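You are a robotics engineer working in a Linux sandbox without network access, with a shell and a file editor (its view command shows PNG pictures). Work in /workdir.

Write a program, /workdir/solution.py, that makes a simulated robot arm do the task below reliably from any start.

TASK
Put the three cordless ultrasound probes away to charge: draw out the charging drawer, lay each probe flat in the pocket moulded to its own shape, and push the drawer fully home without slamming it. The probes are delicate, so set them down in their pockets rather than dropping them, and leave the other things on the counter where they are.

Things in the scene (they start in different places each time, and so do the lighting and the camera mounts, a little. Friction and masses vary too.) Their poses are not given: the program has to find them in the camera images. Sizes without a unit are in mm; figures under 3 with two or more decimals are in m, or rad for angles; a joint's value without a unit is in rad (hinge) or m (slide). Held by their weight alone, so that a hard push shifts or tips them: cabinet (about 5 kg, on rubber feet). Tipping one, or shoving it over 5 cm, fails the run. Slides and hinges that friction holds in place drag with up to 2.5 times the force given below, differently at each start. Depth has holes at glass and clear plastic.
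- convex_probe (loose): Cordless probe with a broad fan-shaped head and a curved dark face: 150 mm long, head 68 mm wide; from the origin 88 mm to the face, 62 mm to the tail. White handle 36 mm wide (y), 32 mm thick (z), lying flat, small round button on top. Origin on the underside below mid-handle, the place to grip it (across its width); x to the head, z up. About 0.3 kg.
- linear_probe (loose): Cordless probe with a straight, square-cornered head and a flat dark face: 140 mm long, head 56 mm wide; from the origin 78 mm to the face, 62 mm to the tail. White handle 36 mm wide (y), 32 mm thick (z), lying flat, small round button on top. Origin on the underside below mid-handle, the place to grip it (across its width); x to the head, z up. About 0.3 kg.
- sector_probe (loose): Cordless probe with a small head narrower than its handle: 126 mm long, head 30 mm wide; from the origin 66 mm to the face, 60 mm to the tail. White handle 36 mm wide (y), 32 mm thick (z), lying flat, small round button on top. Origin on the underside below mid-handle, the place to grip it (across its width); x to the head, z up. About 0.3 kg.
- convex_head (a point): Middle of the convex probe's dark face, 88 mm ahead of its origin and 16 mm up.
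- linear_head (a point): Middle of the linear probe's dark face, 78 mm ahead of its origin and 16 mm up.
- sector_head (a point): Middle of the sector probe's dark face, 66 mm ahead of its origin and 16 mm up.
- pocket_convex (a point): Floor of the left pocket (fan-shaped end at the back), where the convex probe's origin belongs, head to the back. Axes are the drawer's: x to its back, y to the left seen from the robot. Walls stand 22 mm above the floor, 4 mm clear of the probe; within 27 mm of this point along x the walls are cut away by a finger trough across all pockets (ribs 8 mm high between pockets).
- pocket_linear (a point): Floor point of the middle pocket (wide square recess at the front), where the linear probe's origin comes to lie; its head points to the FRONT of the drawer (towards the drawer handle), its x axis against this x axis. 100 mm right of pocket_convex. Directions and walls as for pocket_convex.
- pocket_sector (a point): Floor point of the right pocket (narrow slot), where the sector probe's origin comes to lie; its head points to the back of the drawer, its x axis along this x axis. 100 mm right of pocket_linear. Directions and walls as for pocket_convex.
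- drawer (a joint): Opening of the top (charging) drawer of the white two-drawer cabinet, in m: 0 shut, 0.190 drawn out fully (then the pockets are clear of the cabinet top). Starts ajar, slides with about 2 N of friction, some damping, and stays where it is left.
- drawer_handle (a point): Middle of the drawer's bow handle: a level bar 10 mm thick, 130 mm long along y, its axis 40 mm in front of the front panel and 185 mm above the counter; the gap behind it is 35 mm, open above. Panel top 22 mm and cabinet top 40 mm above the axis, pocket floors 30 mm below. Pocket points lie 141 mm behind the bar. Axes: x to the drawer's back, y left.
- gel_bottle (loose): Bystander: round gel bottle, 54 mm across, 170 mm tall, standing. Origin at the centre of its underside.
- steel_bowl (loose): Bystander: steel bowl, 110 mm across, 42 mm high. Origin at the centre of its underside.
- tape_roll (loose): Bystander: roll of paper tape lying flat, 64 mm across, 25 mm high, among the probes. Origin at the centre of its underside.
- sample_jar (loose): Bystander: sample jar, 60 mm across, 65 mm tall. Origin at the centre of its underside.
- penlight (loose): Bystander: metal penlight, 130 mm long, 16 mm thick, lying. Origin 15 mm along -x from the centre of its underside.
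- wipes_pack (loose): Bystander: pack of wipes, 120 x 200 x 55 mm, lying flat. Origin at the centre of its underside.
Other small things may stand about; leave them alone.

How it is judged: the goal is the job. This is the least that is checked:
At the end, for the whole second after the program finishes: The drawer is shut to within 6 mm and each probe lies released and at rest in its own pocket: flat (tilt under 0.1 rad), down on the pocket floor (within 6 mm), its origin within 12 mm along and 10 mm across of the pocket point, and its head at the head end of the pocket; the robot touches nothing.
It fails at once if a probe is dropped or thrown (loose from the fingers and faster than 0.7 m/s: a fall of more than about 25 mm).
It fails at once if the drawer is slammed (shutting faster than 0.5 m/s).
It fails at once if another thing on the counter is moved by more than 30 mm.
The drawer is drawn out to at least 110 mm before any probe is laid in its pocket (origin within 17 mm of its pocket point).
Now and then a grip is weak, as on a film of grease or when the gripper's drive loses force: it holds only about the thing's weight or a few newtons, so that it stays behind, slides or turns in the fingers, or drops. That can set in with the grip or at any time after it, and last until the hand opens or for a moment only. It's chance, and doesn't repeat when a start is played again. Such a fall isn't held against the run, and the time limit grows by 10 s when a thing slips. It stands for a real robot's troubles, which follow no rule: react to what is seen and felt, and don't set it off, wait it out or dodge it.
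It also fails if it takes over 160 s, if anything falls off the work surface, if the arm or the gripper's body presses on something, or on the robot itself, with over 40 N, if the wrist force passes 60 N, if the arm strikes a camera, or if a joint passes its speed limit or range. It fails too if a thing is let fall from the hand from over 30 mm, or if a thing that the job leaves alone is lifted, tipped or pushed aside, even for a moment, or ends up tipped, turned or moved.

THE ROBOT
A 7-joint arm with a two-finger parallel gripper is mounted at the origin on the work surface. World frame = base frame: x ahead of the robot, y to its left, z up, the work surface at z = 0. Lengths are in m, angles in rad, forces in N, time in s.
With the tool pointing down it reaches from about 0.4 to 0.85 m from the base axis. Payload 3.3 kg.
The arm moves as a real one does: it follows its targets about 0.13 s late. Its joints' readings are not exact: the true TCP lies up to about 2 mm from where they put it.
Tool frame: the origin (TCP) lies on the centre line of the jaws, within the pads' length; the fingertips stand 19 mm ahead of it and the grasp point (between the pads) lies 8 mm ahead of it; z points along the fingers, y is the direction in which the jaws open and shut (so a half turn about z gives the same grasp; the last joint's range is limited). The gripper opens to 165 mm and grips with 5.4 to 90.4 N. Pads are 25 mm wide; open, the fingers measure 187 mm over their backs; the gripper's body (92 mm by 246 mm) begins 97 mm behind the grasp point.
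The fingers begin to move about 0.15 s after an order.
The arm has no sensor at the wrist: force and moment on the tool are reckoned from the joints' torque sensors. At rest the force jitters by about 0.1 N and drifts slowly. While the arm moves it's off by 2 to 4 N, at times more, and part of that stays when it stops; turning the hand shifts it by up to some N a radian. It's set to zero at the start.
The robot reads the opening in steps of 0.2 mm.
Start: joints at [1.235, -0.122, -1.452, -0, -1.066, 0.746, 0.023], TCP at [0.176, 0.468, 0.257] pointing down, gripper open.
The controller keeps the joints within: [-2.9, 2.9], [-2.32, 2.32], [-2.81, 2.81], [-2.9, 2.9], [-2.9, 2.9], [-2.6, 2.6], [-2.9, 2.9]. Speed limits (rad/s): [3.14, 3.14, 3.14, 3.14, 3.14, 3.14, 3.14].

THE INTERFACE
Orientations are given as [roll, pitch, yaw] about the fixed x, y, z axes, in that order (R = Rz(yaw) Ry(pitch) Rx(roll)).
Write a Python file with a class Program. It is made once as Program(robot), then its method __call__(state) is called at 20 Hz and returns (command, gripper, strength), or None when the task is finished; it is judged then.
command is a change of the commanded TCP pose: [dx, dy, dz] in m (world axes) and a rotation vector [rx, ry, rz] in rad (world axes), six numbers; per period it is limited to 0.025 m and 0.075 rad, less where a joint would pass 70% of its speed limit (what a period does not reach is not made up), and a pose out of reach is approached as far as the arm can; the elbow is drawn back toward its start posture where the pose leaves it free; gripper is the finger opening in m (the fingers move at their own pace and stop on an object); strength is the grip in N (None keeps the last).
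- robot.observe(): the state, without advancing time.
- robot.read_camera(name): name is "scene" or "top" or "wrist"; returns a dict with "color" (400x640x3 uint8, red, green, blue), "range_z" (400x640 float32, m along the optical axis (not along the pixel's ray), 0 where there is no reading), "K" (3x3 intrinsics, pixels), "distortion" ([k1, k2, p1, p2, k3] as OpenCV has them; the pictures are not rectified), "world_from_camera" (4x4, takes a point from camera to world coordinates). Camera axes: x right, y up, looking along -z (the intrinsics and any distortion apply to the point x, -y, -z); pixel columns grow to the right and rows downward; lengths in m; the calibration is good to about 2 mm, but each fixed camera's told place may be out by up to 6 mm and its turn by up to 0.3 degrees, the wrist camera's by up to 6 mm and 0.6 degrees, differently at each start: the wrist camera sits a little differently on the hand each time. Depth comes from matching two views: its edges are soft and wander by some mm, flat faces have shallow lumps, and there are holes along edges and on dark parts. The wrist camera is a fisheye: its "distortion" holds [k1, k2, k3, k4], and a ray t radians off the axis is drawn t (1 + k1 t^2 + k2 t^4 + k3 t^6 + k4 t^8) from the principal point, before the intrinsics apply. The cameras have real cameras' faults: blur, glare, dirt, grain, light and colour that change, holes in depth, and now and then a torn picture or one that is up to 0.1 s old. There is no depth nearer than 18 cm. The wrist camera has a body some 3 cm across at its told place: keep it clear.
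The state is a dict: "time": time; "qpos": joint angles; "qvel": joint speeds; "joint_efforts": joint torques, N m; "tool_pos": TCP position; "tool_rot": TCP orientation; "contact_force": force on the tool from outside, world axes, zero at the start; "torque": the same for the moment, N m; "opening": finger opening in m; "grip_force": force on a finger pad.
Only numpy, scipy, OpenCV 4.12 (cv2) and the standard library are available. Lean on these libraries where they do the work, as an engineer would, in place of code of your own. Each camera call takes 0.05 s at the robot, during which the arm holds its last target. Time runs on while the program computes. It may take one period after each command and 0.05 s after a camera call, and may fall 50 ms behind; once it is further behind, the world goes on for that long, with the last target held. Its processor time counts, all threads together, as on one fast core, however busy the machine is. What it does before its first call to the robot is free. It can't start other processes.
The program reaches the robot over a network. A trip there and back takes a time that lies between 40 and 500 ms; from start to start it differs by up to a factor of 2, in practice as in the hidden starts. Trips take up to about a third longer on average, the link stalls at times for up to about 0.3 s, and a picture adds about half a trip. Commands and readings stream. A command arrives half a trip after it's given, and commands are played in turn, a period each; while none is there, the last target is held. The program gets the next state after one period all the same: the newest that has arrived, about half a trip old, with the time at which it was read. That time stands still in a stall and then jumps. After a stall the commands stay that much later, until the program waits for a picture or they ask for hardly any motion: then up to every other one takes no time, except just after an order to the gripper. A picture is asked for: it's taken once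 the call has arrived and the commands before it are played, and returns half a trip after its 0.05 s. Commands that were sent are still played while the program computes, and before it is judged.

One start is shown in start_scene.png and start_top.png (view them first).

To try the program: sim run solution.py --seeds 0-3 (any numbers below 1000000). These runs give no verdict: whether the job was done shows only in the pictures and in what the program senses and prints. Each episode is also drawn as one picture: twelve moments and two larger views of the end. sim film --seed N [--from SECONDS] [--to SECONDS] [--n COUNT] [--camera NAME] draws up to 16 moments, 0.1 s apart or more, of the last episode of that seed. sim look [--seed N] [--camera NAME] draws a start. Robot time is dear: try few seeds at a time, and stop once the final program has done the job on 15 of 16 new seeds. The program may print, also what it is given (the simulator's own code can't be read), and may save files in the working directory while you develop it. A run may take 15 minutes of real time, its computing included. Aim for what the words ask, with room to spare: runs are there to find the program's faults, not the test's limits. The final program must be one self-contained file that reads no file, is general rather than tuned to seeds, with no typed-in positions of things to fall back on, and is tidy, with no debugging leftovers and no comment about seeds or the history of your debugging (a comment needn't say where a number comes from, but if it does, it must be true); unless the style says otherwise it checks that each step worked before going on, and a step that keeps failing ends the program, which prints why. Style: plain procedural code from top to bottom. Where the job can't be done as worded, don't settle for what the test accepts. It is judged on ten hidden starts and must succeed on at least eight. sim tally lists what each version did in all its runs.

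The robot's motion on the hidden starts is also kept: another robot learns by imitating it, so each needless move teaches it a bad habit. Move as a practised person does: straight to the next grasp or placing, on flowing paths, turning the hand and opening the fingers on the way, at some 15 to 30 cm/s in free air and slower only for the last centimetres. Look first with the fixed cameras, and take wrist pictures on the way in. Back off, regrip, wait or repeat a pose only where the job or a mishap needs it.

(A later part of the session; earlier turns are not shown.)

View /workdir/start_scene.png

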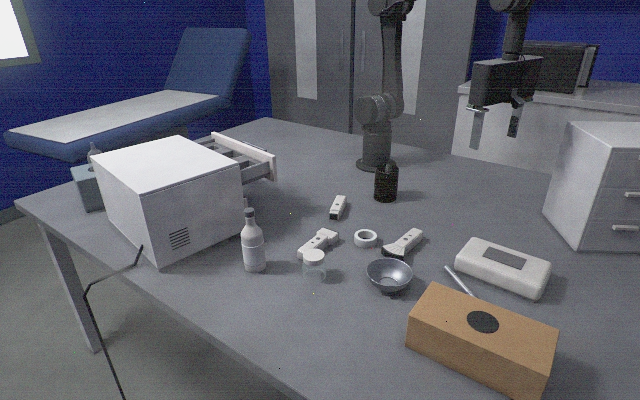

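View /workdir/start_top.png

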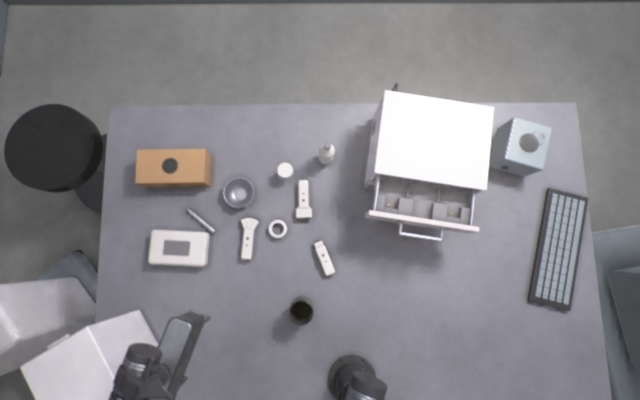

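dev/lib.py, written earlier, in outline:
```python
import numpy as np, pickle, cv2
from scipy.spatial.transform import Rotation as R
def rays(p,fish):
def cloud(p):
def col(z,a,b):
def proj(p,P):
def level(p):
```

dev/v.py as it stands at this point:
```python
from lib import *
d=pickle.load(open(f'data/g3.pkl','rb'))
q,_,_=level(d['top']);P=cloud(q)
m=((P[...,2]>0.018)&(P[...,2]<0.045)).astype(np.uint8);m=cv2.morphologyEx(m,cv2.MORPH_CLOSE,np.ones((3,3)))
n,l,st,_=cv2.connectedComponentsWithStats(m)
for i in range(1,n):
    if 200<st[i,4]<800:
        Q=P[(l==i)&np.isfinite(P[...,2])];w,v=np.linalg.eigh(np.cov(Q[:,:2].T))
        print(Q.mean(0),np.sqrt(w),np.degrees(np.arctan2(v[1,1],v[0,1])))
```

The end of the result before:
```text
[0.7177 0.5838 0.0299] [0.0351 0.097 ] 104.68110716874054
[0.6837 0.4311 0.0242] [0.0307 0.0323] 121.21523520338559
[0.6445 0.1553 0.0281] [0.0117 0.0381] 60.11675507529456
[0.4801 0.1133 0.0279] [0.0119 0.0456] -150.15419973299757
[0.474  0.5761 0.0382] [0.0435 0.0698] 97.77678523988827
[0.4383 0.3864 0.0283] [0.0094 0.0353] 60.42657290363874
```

```bash
cd /workdir; cat > dev/ex1.py <<'E'
import numpy as np, pickle
from scipy.spatial.transform import Rotation as R
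np.set_printoptions(precision=4,suppress=True,linewidth=160)
def down(y): return R.from_euler('xyz',[np.pi,0,y])
class Program:
    def __init__(s, robot):
        s.r=robot; s.log=[]; s.pics={}; s.g=0.165; s.f=30; s.gen=None
    def __call__(s, st):
        s.st=st
        if s.gen is None:
            s.p=st['tool_pos'].copy(); s.R=R.from_euler('xyz',st['tool_rot']); s.gen=s.job()
        c=next(s.gen,None)
        if c is None:
            pickle.dump((s.log,s.pics),open('/workdir/data/ex1.pkl','wb')); return None
        s.log.append((st,s.p.copy(),s.R.as_rotvec(),s.g))
        return c,s.g,s.f
    def wait(s,n):
        for _ in range(n): yield np.zeros(6)
    def move(s,p,yaw,v=0.25):
        p=np.array(p);p0=s.p.copy();R0=s.R;rv=(down(yaw)*R0.inv()).as_rotvec()
        n=int(max(np.linalg.norm(p-p0)/v,np.linalg.norm(rv)/0.8,0.3)*20*1.3)
        a=0
        for i in range(1,n+1):
            b=0.5-0.5*np.cos(np.pi*i/n)
            s.p=p0+(p-p0)*b;s.R=R.from_rotvec(rv*b)*R0
            yield np.r_[(p-p0)*(b-a),rv*(b-a)];a=b
    def pic(s,name,cam='wrist',w=6):
        yield from s.wait(w)
        d=s.r.read_camera(cam);d['st']=s.r.observe();s.pics[name]=d
        print(name,round(d['st']['time'],2),d['st']['tool_pos']-s.p,d['st']['qpos'],d['st']['contact_force'],d['st']['opening'],d['st']['grip_force'])
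    def job(s):
        yield from s.pic('start')
        th=np.radians(-11.6);ex=np.array([np.cos(th),np.sin(th),0]);ey=np.array([-ex[1],ex[0],0]);Z=np.array([0,0,1.])
        C=np.array([0.779,-0.266,0]);H=C-0.298*ex
        yield from s.move([0.4,0.25,0.32],-2.4)
        s.g=0.032
        yield from s.move(H+0.30*Z,th-np.pi/2);yield from s.pic('h30')
        yield from s.move(H+0.26*Z,th-np.pi/2);yield from s.pic('h26')
        yield from s.move(H+0.187*Z,th-np.pi/2,0.08);yield from s.pic('h19')
        s.g=0;yield from s.wait(15);yield from s.pic('hgrip')
        yield from s.move(H+0.187*Z-0.065*ex,th-np.pi/2,0.1);yield from s.wait(10)
        f0=s.st['contact_force']
        for i in range(60):
            s.p=s.p-0.0005*ex
            yield np.r_[-0.0005*ex,0,0,0]
            if (s.st['contact_force']-f0)@ex>9:break
        yield from s.pic('pulled');H=s.st['tool_pos']*[1,1,0];print(H,(H-C)@ex)
        s.g=0.032;yield from s.wait(12)
        yield from s.move(H+0.28*Z,th-np.pi/2);yield from s.pic('hup');yield from s.pic('top1','top')
        s.g=0.165
        K=H+0.141*ex
        for i,(dy,z,yw) in enumerate([(0,.3,-np.pi/2),(0,.3,-np.pi*.75),(0,.3,np.pi),(0,.3,np.pi/2),(0,.36,np.pi),(-.1,.26,np.pi),(0,.26,np.pi),(.1,.26,np.pi)]):
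            if i==5:s.g=0.06
            yield from s.move(K+dy*ey+z*Z,th+yw);yield from s.pic(f'k{i}')
        s.g=0.07
        for nm,p,a in [('lin',[0.6445,0.1553],60),('sec',[0.4383,0.3864],60),('con',[0.4801,0.1133],30)]:
            a=np.radians(a)+np.pi
            yield from s.move([*p,0.26],a)
            yield from s.move([*p,0.16],a);yield from s.pic(nm+'16')
            yield from s.move([*p,0.10],a);yield from s.pic(nm+'10')
            if nm!='con':yield from s.move([*p,0.26],a)
        p=np.array(p)+0.016*np.array([np.cos(a),np.sin(a)])
        yield from s.move([*p,0.026],a,0.1);yield from s.pic('con0')
        s.g=0;s.f=40;yield from s.wait(18);yield from s.pic('congrip')
        yield from s.move([*p,0.12],a);yield from s.pic('conlift',w=15);print(s.st['torque'],s.pics['con10']['st']['torque'])
        yield from s.move([*p,0.28],a)
        yield from s.move(K+.1*ey+0.28*Z,th+np.pi);yield from s.pic('conover')
        yield from s.move(K+.1*ey+0.225*Z,th+np.pi);yield from s.pic('conover2');yield from s.pic('scene2','scene')
E
sim run dev/ex1.py --seeds 0; ls pics
```

```text
seed 0: ran (71.29 s, 0.12 s of it while the program computed)
  peaks (forces smoothed over 0.04 s; joint_speed as a share of its limit): {'wrist_N': 18.72, 'joint_speed': 0.35}
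  printed:
    start 0.88 [-0.0001  0.     -0.    ] [ 1.2352 -0.1201 -1.452   0.0018 -1.0671  0.7439  0.0232] [-0.0637 -0.5221  0.0313] 0.16508599999999998 0.0
    h30 6.07 [ 0.0005 -0.0005  0.0013] [-0.3801 -0.0411 -1.2976  0.0015 -1.0494  0.8343 -1.7483] [-1.555   1.5995 -0.8078] 0.031914 0.0
    h26 7.62 [ 0.0007 -0.0005  0.0015] [-0.38   -0.0509 -1.3822  0.0017 -1.0371  0.7712 -1.7479] [-0.5946  0.1129 -0.9487] 0.031914 0.0
    h19 9.97 [ 0.0008 -0.0005  0.0014] [-0.3801 -0.0507 -1.5205  0.0017 -1.0055  0.6643 -1.7481] [-1.9677 -1.3042  1.3011] 0.031914 0.0
    hgrip 11.93 [-0.0005 -0.0002  0.0012] [-0.3801 -0.0505 -1.5208  0.0012 -1.0053  0.6678 -1.749 ] [-1.8745  0.727   1.0855] 0.009259 29.989452623412944
    pulled 17.49 [0.0097 0.0007 0.0013] [-0.4138 -0.2835 -1.7149  0.0071 -1.0878  0.6033 -1.7818] [ 12.466   -4.4089 -12.5102] 0.009259 29.98810190241784
    [ 0.4062 -0.1893  0.    ] -0.38058063956472654
    hup 19.79 [ 0.0002 -0.0003  0.001 ] [-0.4122 -0.2429 -1.5037  0.0016 -1.1272  0.7534 -1.78  ] [-1.6553  0.7801 -0.4168] 0.031914 0.0
    top1 20.94 [ 0.0005 -0.0004  0.0012] [-0.4121 -0.2429 -1.5033  0.0016 -1.1269  0.7534 -1.7799] [-1.7361  0.8134 -0.7291] 0.031914 0.0
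    k0 22.99 [ 0.0006 -0.0003  0.0014] [-0.362   0.0994 -1.1655  0.0017 -0.99    0.8851 -1.7297] [-1.451   0.5136 -0.8323] 0.16508599999999998 0.0
    k1 25.41 [ 0.001  -0.001   0.0014] [-0.3614  0.0997 -1.1656 -0.     -0.9876  0.8862 -0.9434] [ 3.9494 -1.5383 -0.9837] 0.16508599999999998 0.0
    k2 27.9 [ 0.0005 -0.0004  0.0013] [-0.3597  0.0985 -1.1674 -0.0015 -0.9865  0.8877 -0.1573] [ 5.2209 -6.5819  0.0974] 0.16508599999999998 0.0
    k3 31.63 [ 0.0006 -0.0005  0.0012] [-0.3592  0.1014 -1.1645 -0.0021 -0.9856  0.8914  1.4135] [ -1.9178 -14.343   -0.4675] 0.16508599999999998 0.0
    k4 35.47 [ 0.0006 -0.0005  0.0013] [-0.3597  0.125  -1.0288 -0.0016 -0.9872  0.9991 -0.1583] [ 5.8161 -7.018  -2.0875] 0.16508599999999998 0.0
    k5 37.41 [ 0.0007 -0.0008  0.0015] [-0.5224  0.1517 -1.1893 -0.0013 -0.9459  0.8522 -0.3197] [ 6.1848 -7.5972  0.4812] 0.060085 0.0
    k6 39.19 [ 0.0006 -0.0003  0.0012] [-0.3595  0.0888 -1.2528 -0.0015 -0.9735  0.8255 -0.1577] [ 5.3007 -5.6608 -0.5696] 0.060085 0.0
    k7 40.81 [ 0.0007 -0.0006  0.0013] [-0.1882  0.066  -1.2745 -0.0018 -0.9842  0.8149  0.0141] [ 5.2988 -6.1018  0.0954] 0.060085 0.0
    lin16 44.61 [ 0.0008 -0.      0.0013] [ 0.2538  0.2861 -1.2291 -0.0002 -0.8664  0.7576 -0.794 ] [-0.1804 -0.1652  0.4415] 0.069935 0.0
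    lin10 46.12 [ 0.0009 -0.0005  0.0011] [ 0.2532  0.3087 -1.3149 -0.0005 -0.838   0.677  -0.7938] [ 0.3038  0.5601 -0.5158] 0.069935 0.0
    sec16 50.21 [ 0.001  -0.      0.0017] [ 0.7423  0.0903 -1.4364 -0.0014 -0.94    0.6712 -0.305 ] [ 0.7006 -0.0291 -0.1506] 0.069935 0.0
    sec10 51.78 [ 0.0012 -0.0002  0.0013] [ 0.742   0.1164 -1.5243 -0.0015 -0.905   0.5928 -0.3048] [ 1.2284 -0.208  -0.1348] 0.069935 0.0
    con16 55.73 [ 0.0013 -0.0004  0.0015] [ 0.2551 -0.135  -1.6462 -0.0014 -1.0248  0.6018 -0.2682] [ 3.6016 -3.177   0.365 ] 0.069935 0.0
    con10 57.31 [ 0.0012 -0.0002  0.0012] [ 0.2554 -0.1098 -1.7406 -0.0011 -0.9835  0.5245 -0.2682] [ 3.1114 -2.0964  0.352 ] 0.069935 0.0
    con0 59.42 [ 0.001  -0.0013  0.0013] [ 0.2446 -0.094  -1.8728 -0.0015 -0.935   0.4257 -0.2768] [ 4.3852 -2.0083 -0.634 ] 0.069935 0.0
    congrip 61.4 [ 0.0005 -0.0002  0.0011] [ 0.2472 -0.0941 -1.8733 -0.0015 -0.9332  0.428  -0.2773] [ 3.2957 -3.084   4.8278] 0.035854 40.00029444694519
    conlift 63.7 [ 0.0005 -0.0004  0.0013] [ 0.2465 -0.1609 -1.7459 -0.0012 -1.0095  0.5455 -0.277 ] [ 3.9066 -2.7842 -2.7511] 0.035854 40.000197887420654
    [-0.4654 -0.6616  0.1652] [-0.3575 -0.518   0.1214]
    conover 66.9 [-0.0006 -0.0002  0.0014] [-0.188   0.0706 -1.2316 -0.0017 -0.9935  0.8476  0.0145] [ 5.7344 -7.2131 -3.5785] 0.035854 39.999595284461975
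    conover2 68.43 [ 0.0009 -0.0005  0.0016] [-0.188   0.0646 -1.3402 -0.0017 -0.9753  0.7593  0.0142] [ 5.6849 -7.555  -3.0281] 0.035854 40.00000834465027
    scene2 69.62 [ 0.0008 -0.0005  0.0014] [-0.188   0.0646 -1.3407 -0.0017 -0.9753  0.759   0.0143] [ 5.1519 -7.2486 -3.3823] 0.035854 39.999738335609436
seed 0 drawn, picture: /workdir/pics/film_5_0.png
1 run
a.png
film_5_0.png
```

View /workdir/pics/film_5_0.png

```bash
cd /workdir; cat > dev/v.py <<'E'
from lib import *
log,pics=pickle.load(open('data/ex1.pkl','rb'))
rows=[]
for n in ['h26','k2','k6','con10','conover2']:
    p=pics[n];z=cloud(p)[...,2]
    s=np.s_[0:300,80:560]
    f=lambda im:cv2.resize(im[s],None,fx=2,fy=2,interpolation=cv2.INTER_NEAREST)
    rows.append(np.hstack([f(p['color'][...,::-1]),f(col(z,*((-.01,.05) if n=='con10' else (.14,.25))))]))
cv2.imwrite('pics/a.png',np.vstack(rows[:3]));cv2.imwrite('pics/b.png',np.vstack(rows[3:]))
for st,p,r,g in log:
    if 12<st['time']<18.5:print(round(st['time'],2),p,st['tool_pos']-p,st['contact_force'],st['opening'])
E
python3 dev/v.py
```

View /workdir/pics/a.png

View /workdir/pics/b.png

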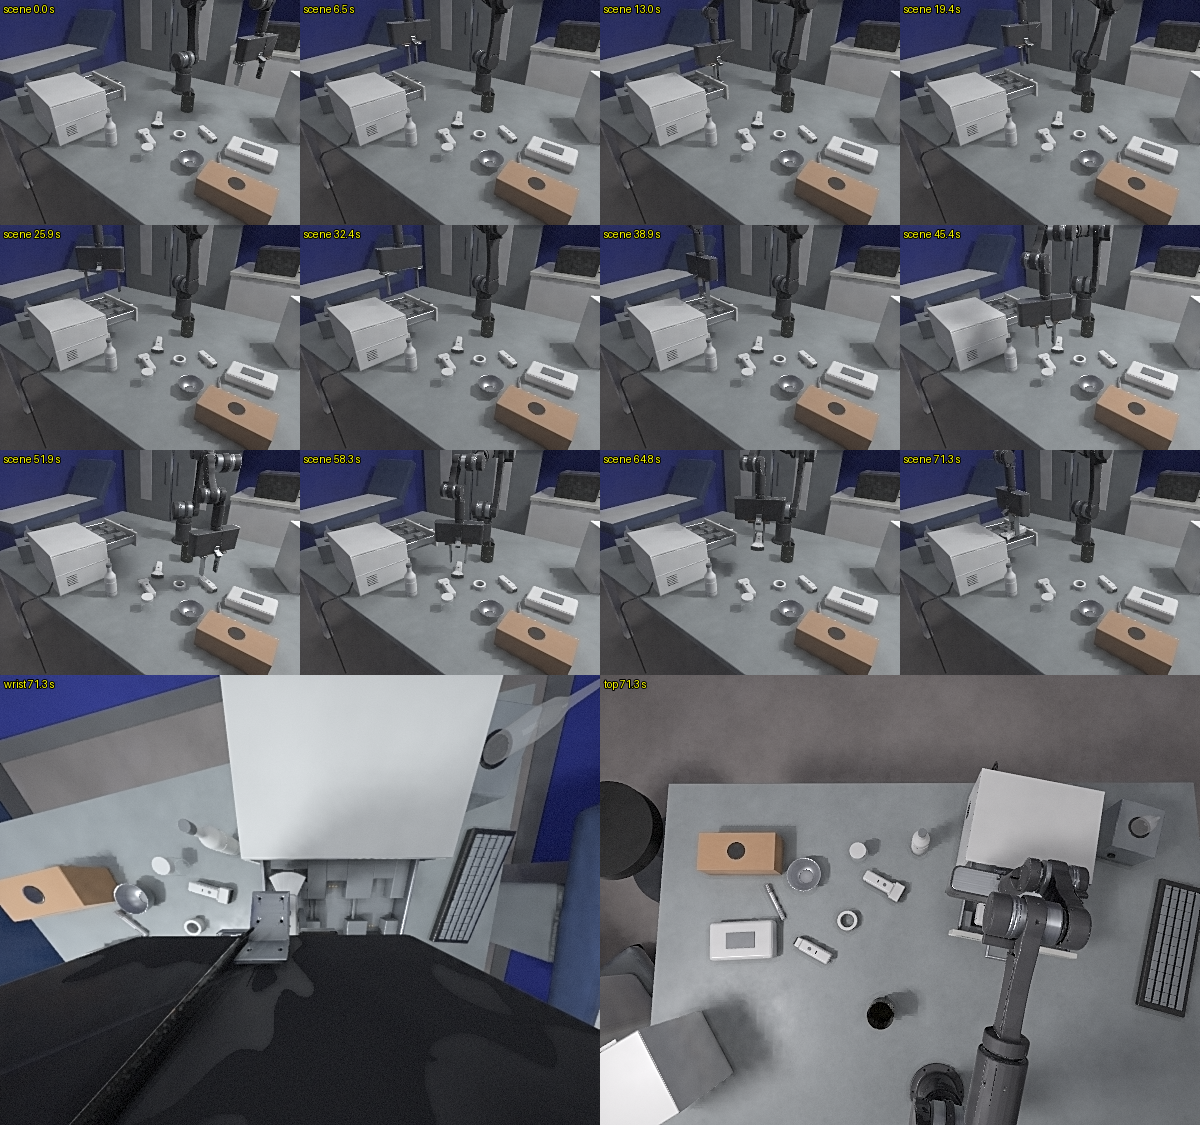

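```text
12.04 [ 0.4817 -0.205   0.187 ] [ 0.0049 -0.0013  0.0012] [-1.802   0.7133  1.0501] 0.009259
12.09 [ 0.4778 -0.2042  0.187 ] [ 0.0088 -0.0021  0.0012] [-1.7149  0.7526  1.0884] 0.009259
12.14 [ 0.4729 -0.2032  0.187 ] [ 0.0136 -0.0031  0.0012] [-1.7836  0.7233  0.9812] 0.009259
12.19 [ 0.4674 -0.202   0.187 ] [ 0.0192 -0.0043  0.0011] [-1.7634  0.7346  0.9513] 0.009259
12.24 [ 0.4615 -0.2008  0.187 ] [ 0.0251 -0.0055  0.0012] [-1.7778  0.7407  0.9514] 0.009259
12.29 [ 0.4553 -0.1995  0.187 ] [ 0.0314 -0.0068  0.0012] [-1.8515  0.7499  0.9939] 0.009259
12.32 [ 0.449  -0.1983  0.187 ] [ 0.0376 -0.008   0.0011] [-1.7872  0.7788  0.9449] 0.009259
12.32 [ 0.4431 -0.197   0.187 ] [ 0.0435 -0.0093  0.0012] [-1.8478  0.8163  0.9897] 0.009259
12.38 [ 0.4376 -0.1959  0.187 ] [ 0.049  -0.0104  0.0012] [-1.8532  0.8365  0.9684] 0.009259
12.43 [ 0.4327 -0.1949  0.187 ] [ 0.0539 -0.0114  0.0012] [-1.792   0.8354  0.8857] 0.009259
12.47 [ 0.4288 -0.1941  0.187 ] [ 0.0578 -0.0122  0.0012] [-1.8461  0.8107  1.0775] 0.009259
12.59 [ 0.4258 -0.1935  0.187 ] [ 0.0608 -0.0128  0.0012] [-1.8152  0.8642  0.9574] 0.009259
12.64 [ 0.424  -0.1931  0.187 ] [ 0.0626 -0.0132  0.0012] [-1.7437  0.865   2.6673] 0.009259
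12.69 [ 0.4234 -0.193   0.187 ] [ 0.0631 -0.0133  0.001 ] [-1.6355  0.7767  5.4434] 0.009259
12.75 [ 0.4234 -0.193   0.187 ] [ 0.0631 -0.0133  0.001 ] [-0.6873  1.1799  5.4879] 0.009259
12.8 [ 0.4234 -0.193   0.187 ] [ 0.0628 -0.0132  0.0011] [ 4.0831 -0.9728  1.106 ] 0.009259
12.85 [ 0.4234 -0.193   0.187 ] [ 0.0609 -0.0128  0.0012] [ 5.4258 -2.7931  0.689 ] 0.009259
12.89 [ 0.4234 -0.193   0.187 ] [ 0.0573 -0.0121  0.0011] [ 4.4077 -3.0824  0.31  ] 0.009259
12.93 [ 0.4234 -0.193   0.187 ] [ 0.0527 -0.0112  0.0011] [ 3.5296 -1.9442  1.0339] 0.009259
12.98 [ 0.4234 -0.193   0.187 ] [ 0.0467 -0.01    0.0011] [ 3.5581 -1.8269 -0.0565] 0.009259
13.03 [ 0.4234 -0.193   0.187 ] [ 0.0405 -0.0087  0.0011] [ 3.8483 -1.862  -0.3922] 0.009259
13.08 [ 0.4234 -0.193   0.187 ] [ 0.034  -0.0074  0.0011] [ 3.6187 -1.4306  0.5249] 0.009259
13.14 [ 0.4234 -0.193   0.187 ] [ 0.0261 -0.0058  0.0011] [ 3.6162 -2.9054 -0.7336] 0.009259
13.19 [ 0.4234 -0.193   0.187 ] [ 0.0193 -0.0045  0.001 ] [ 3.032  -1.9023 -0.1241] 0.009259
13.24 [ 0.4229 -0.1929  0.187 ] [ 0.0136 -0.0034  0.001 ] [ 0.3641 -1.4747 -1.0115] 0.009259
13.31 [ 0.4224 -0.1928  0.187 ] [ 0.008  -0.0023  0.001 ] [ 0.3353 -1.3901 -0.686 ] 0.009259
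13.36 [ 0.4219 -0.1927  0.187 ] [ 0.0053 -0.0017  0.001 ] [ 0.7386 -1.4214 -0.2297] 0.009259
13.41 [ 0.4215 -0.1926  0.187 ] [ 0.0037 -0.0014  0.0011] [-0.6134 -0.4607 -0.5858] 0.009259
13.46 [ 0.421  -0.1925  0.187 ] [ 0.0032 -0.0013  0.001 ] [-0.4877 -0.5582 -0.9744] 0.009259
13.5 [ 0.4205 -0.1924  0.187 ] [ 0.0034 -0.0013  0.001 ] [ 0.1197 -0.4587 -0.74  ] 0.009259
13.55 [ 0.42   -0.1923  0.187 ] [ 0.0038 -0.0014  0.001 ] [ 0.4615 -0.3308 -0.9077] 0.009259
13.6 [ 0.4195 -0.1922  0.187 ] [ 0.0043 -0.0015  0.001 ] [ 0.5823 -0.5828 -0.8156] 0.009259
13.65 [ 0.419  -0.1921  0.187 ] [ 0.0048 -0.0016  0.001 ] [ 0.5775 -0.6691 -1.0116] 0.009259
13.67 [ 0.4185 -0.192   0.187 ] [ 0.0053 -0.0017  0.001 ] [ 0.6501 -0.6543 -0.9962] 0.009259
13.67 [ 0.418  -0.1919  0.187 ] [ 0.0057 -0.0018  0.001 ] [ 0.6501 -0.6543 -0.9962] 0.009259
13.7 [ 0.4175 -0.1918  0.187 ] [ 0.0063 -0.0019  0.0011] [ 0.6615 -0.7104 -1.0374] 0.009259
13.75 [ 0.417  -0.1917  0.187 ] [ 0.0068 -0.002   0.001 ] [ 0.6772 -0.7141 -1.1508] 0.009259
13.8 [ 0.4166 -0.1916  0.187 ] [ 0.0073 -0.0021  0.001 ] [ 0.7154 -0.7092 -1.281 ] 0.009259
13.85 [ 0.4161 -0.1915  0.187 ] [ 0.0077 -0.0022  0.001 ] [ 0.7616 -0.6717 -1.1735] 0.009259
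13.97 [ 0.4156 -0.1914  0.187 ] [ 0.0078 -0.0022  0.0011] [-0.0681 -1.302  -1.3692] 0.009259
14.03 [ 0.4151 -0.1913  0.187 ] [ 0.0079 -0.0022  0.0011] [ 0.9148 -1.2159 -2.3769] 0.009259
14.11 [ 0.4146 -0.1912  0.187 ] [ 0.0076 -0.0022  0.0011] [ 0.762  -1.6216 -2.1153] 0.009259
14.16 [ 0.4141 -0.1911  0.187 ] [ 0.0075 -0.0021  0.0011] [ 1.1124 -1.8279 -2.3687] 0.009259
14.21 [ 0.4136 -0.191   0.187 ] [ 0.0075 -0.0021  0.0011] [ 1.147  -2.1078 -2.5597] 0.009259
14.25 [ 0.4131 -0.1909  0.187 ] [ 0.0075 -0.0022  0.0011] [ 1.1865 -1.9882 -2.289 ] 0.009259
14.3 [ 0.4126 -0.1908  0.187 ] [ 0.0075 -0.0022  0.0011] [ 0.8627 -2.447  -2.6836] 0.009259
14.35 [ 0.4121 -0.1907  0.187 ] [ 0.0075 -0.0021  0.0011] [ 1.5016 -2.4172 -3.1286] 0.009259
14.4 [ 0.4117 -0.1906  0.187 ] [ 0.0075 -0.0021  0.0011] [ 1.6829 -3.3754 -2.748 ] 0.009259
14.43 [ 0.4112 -0.1905  0.187 ] [ 0.0076 -0.0022  0.0011] [ 1.6134 -3.477  -3.1803] 0.009259
14.48 [ 0.4107 -0.1904  0.187 ] [ 0.0076 -0.0022  0.0011] [ 1.6145 -3.3856 -2.9643] 0.009259
14.53 [ 0.4102 -0.1903  0.187 ] [ 0.0076 -0.0022  0.0011] [ 1.2793 -3.472  -2.8796] 0.009259
14.58 [ 0.4097 -0.1902  0.187 ] [ 0.0076 -0.0021  0.0011] [ 1.2494 -3.4714 -4.0199] 0.009259
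14.62 [ 0.4092 -0.1901  0.187 ] [ 0.0078 -0.0022  0.0012] [ 1.2728 -3.8615 -4.0812] 0.009259
14.65 [ 0.4087 -0.19    0.187 ] [ 0.008  -0.0022  0.0011] [ 1.6311 -3.5031 -4.6452] 0.009259
14.7 [ 0.4082 -0.1899  0.187 ] [ 0.008  -0.0022  0.0011] [ 1.4906 -3.1817 -4.6267] 0.009259
14.75 [ 0.4077 -0.1898  0.187 ] [ 0.0081 -0.0022  0.0011] [ 1.3264 -3.463  -4.721 ] 0.009259
14.8 [ 0.4073 -0.1897  0.187 ] [ 0.0081 -0.0023  0.0011] [ 1.6822 -3.5609 -4.4053] 0.009259
14.86 [ 0.4068 -0.1896  0.187 ] [ 0.008  -0.0023  0.0011] [ 1.3207 -3.7    -3.9951] 0.009259
14.91 [ 0.4063 -0.1895  0.187 ] [ 0.0082 -0.0023  0.0011] [ 1.8132 -4.0593 -4.3518] 0.009259
14.96 [ 0.4058 -0.1894  0.187 ] [ 0.0084 -0.0023  0.0011] [ 1.7611 -3.3954 -4.462 ] 0.009259
15.01 [ 0.4053 -0.1893  0.187 ] [ 0.0085 -0.0023  0.0011] [ 1.4317 -3.315  -4.3865] 0.009259
15.01 [ 0.4048 -0.1892  0.187 ] [ 0.009  -0.0024  0.0011] [ 1.4317 -3.315  -4.3865] 0.009259
15.05 [ 0.4043 -0.1891  0.187 ] [ 0.009  -0.0025  0.0011] [ 1.272  -4.0222 -3.8789] 0.009259
15.1 [ 0.4038 -0.189   0.187 ] [ 0.009  -0.0024  0.0012] [ 0.9797 -3.5296 -3.9066] 0.009259
15.15 [ 0.4033 -0.1889  0.187 ] [ 0.009  -0.0024  0.0012] [ 0.2085 -3.9922 -4.2953] 0.009259
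15.2 [ 0.4028 -0.1888  0.187 ] [ 0.009  -0.0024  0.0012] [ 0.9201 -4.1879 -3.6215] 0.009259
15.32 [ 0.4024 -0.1887  0.187 ] [ 0.0083 -0.0023  0.0012] [ 1.3703 -3.9462 -4.4386] 0.009259
15.38 [ 0.4019 -0.1886  0.187 ] [ 0.0082 -0.0023  0.0011] [ 1.2006 -4.4657 -5.2708] 0.009259
15.46 [ 0.4014 -0.1885  0.187 ] [ 0.0079 -0.0023  0.0012] [ 0.8147 -3.8172 -5.3127] 0.009259
15.51 [ 0.4009 -0.1884  0.187 ] [ 0.0079 -0.0023  0.0012] [ 0.6833 -3.9753 -5.3536] 0.009259
15.56 [ 0.4004 -0.1883  0.187 ] [ 0.0079 -0.0023  0.0012] [ 1.2106 -4.6296 -5.5791] 0.009259
15.59 [ 0.3999 -0.1882  0.187 ] [ 0.0081 -0.0023  0.0012] [ 1.7873 -4.3898 -5.6578] 0.009259
15.63 [ 0.3994 -0.1881  0.187 ] [ 0.0082 -0.0023  0.0012] [ 2.3883 -3.7333 -5.6453] 0.009259
15.68 [ 0.3989 -0.188   0.187 ] [ 0.0082 -0.0023  0.0012] [ 2.8167 -3.1779 -5.6864] 0.009259
15.73 [ 0.3984 -0.1879  0.187 ] [ 0.0083 -0.0024  0.0012] [ 3.1073 -3.3175 -5.5067] 0.009259
15.8 [ 0.3979 -0.1878  0.187 ] [ 0.0088 -0.0024  0.0012] [ 3.7179 -3.555  -7.0111] 0.009259
15.85 [ 0.3975 -0.1877  0.187 ] [ 0.0093 -0.0025  0.0012] [ 3.7014 -4.0606 -7.1737] 0.009259
15.9 [ 0.397  -0.1876  0.187 ] [ 0.0097 -0.0026  0.0012] [ 3.7726 -3.7365 -7.6003] 0.009259
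15.95 [ 0.3965 -0.1875  0.187 ] [ 0.0102 -0.0027  0.0012] [ 3.8402 -3.436  -7.9002] 0.009259
16.0 [ 0.396  -0.1874  0.187 ] [ 0.0107 -0.0028  0.0012] [ 3.9023 -3.4962 -8.0475] 0.009259
16.05 [ 0.3955 -0.1873  0.187 ] [ 0.0112 -0.0029  0.0013] [ 4.7266 -4.0931 -8.5646] 0.009259
16.1 [ 0.395  -0.1872  0.187 ] [ 0.0117 -0.003   0.0013] [ 5.4838 -4.1853 -9.0734] 0.009259
16.15 [ 0.3945 -0.1871  0.187 ] [ 0.0122 -0.0031  0.0013] [ 5.7927 -4.6789 -9.7544] 0.009259
16.18 [ 0.394 -0.187  0.187] [ 0.0127 -0.0032  0.0013] [  6.5     -5.0234 -10.0563] 0.009259
16.23 [ 0.394 -0.187  0.187] [ 0.0126 -0.0032  0.0013] [ 6.8998 -5.1463 -9.9458] 0.009259
16.28 [ 0.394 -0.187  0.187] [ 0.0126 -0.0032  0.0013] [  7.3242  -5.1877 -10.5822] 0.009259
16.33 [ 0.394 -0.187  0.187] [ 0.0126 -0.0032  0.0013] [  7.6329  -5.4678 -10.6421] 0.009259
16.4 [ 0.394 -0.187  0.187] [ 0.0125 -0.003   0.0013] [  8.4103  -5.2799 -11.5545] 0.009259
16.4 [ 0.394 -0.187  0.187] [ 0.0125 -0.003   0.0013] [  8.4103  -5.2799 -11.5545] 0.009259
16.5 [ 0.394 -0.187  0.187] [ 0.0123 -0.0025  0.0013] [ 10.8846  -4.288  -12.4259] 0.009259
16.55 [ 0.394 -0.187  0.187] [ 0.0122 -0.0023  0.0014] [ 11.3333  -4.2588 -12.4876] 0.009259
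17.56 [ 0.394 -0.187  0.187] [0.0097 0.0007 0.0013] [ 12.3875  -4.4563 -12.6028] 0.009259
17.61 [ 0.394 -0.187  0.187] [0.0097 0.0006 0.0013] [ 12.3492  -4.2835 -12.5979] 0.009259
17.66 [ 0.394 -0.187  0.187] [0.0097 0.0007 0.0013] [ 12.3559  -4.3984 -12.6535] 0.009259
17.71 [ 0.394 -0.187  0.187] [0.0097 0.0007 0.0013] [ 12.3274  -4.4111 -12.6542] 0.009259
17.73 [ 0.394 -0.187  0.187] [0.0097 0.0007 0.0013] [ 12.3088  -4.2946 -12.696 ] 0.009259
17.77 [ 0.394 -0.187  0.187] [0.0097 0.0007 0.0013] [ 12.4073  -4.286  -12.626 ] 0.009259
17.82 [ 0.394 -0.187  0.187] [0.0097 0.0007 0.0014] [ 12.3902  -4.3215 -12.6241] 0.009259
17.88 [ 0.394 -0.187  0.187] [0.0097 0.0007 0.0013] [ 12.3332  -4.287  -12.7096] 0.009259
17.9 [ 0.394 -0.187  0.187] [0.0097 0.0007 0.0013] [ 12.3314  -4.2426 -12.6502] 0.009259
17.92 [ 0.394 -0.187  0.187] [0.0097 0.0007 0.0014] [ 12.3313  -4.2638 -12.6389] 0.009259
17.97 [ 0.394 -0.187  0.187] [0.0097 0.0007 0.0013] [ 12.3497  -4.3459 -12.6581] 0.009259
18.02 [ 0.3944 -0.187   0.1898] [ 0.0093  0.0007 -0.0015] [ 12.3491  -4.2575 -12.6705] 0.009259
18.07 [ 0.3955 -0.1872  0.1979] [ 0.0083  0.0009 -0.0095] [ 12.4183  -4.185  -12.5363] 0.009259
18.2 [ 0.3971 -0.1875  0.2102] [ 0.0065  0.0013 -0.0219] [ 9.8107 -4.2594 -6.951 ] 0.010244
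18.25 [ 0.3991 -0.1879  0.2254] [ 0.0007  0.0027 -0.0371] [ 2.6772 -2.5907  0.0453] 0.018321
18.28 [ 0.4012 -0.1883  0.2416] [-0.0046  0.0038 -0.0534] [-0.1372  0.6759  0.0278] 0.024822
18.31 [ 0.4032 -0.1887  0.2568] [-0.008   0.0044 -0.0685] [-1.4418 -0.2044 -0.5084] 0.027777
18.36 [ 0.4048 -0.189   0.2691] [-0.011   0.0046 -0.0809] [-1.5303 -0.5115 -0.5166] 0.030535
18.38 [ 0.4059 -0.1892  0.2772] [-0.0123  0.0048 -0.0889] [-1.409  -0.0942 -0.0766] 0.030928999999999998
18.46 [ 0.4062 -0.1893  0.28  ] [-0.0131  0.0041 -0.0916] [-0.6995 -0.298   0.5505] 0.031914
```

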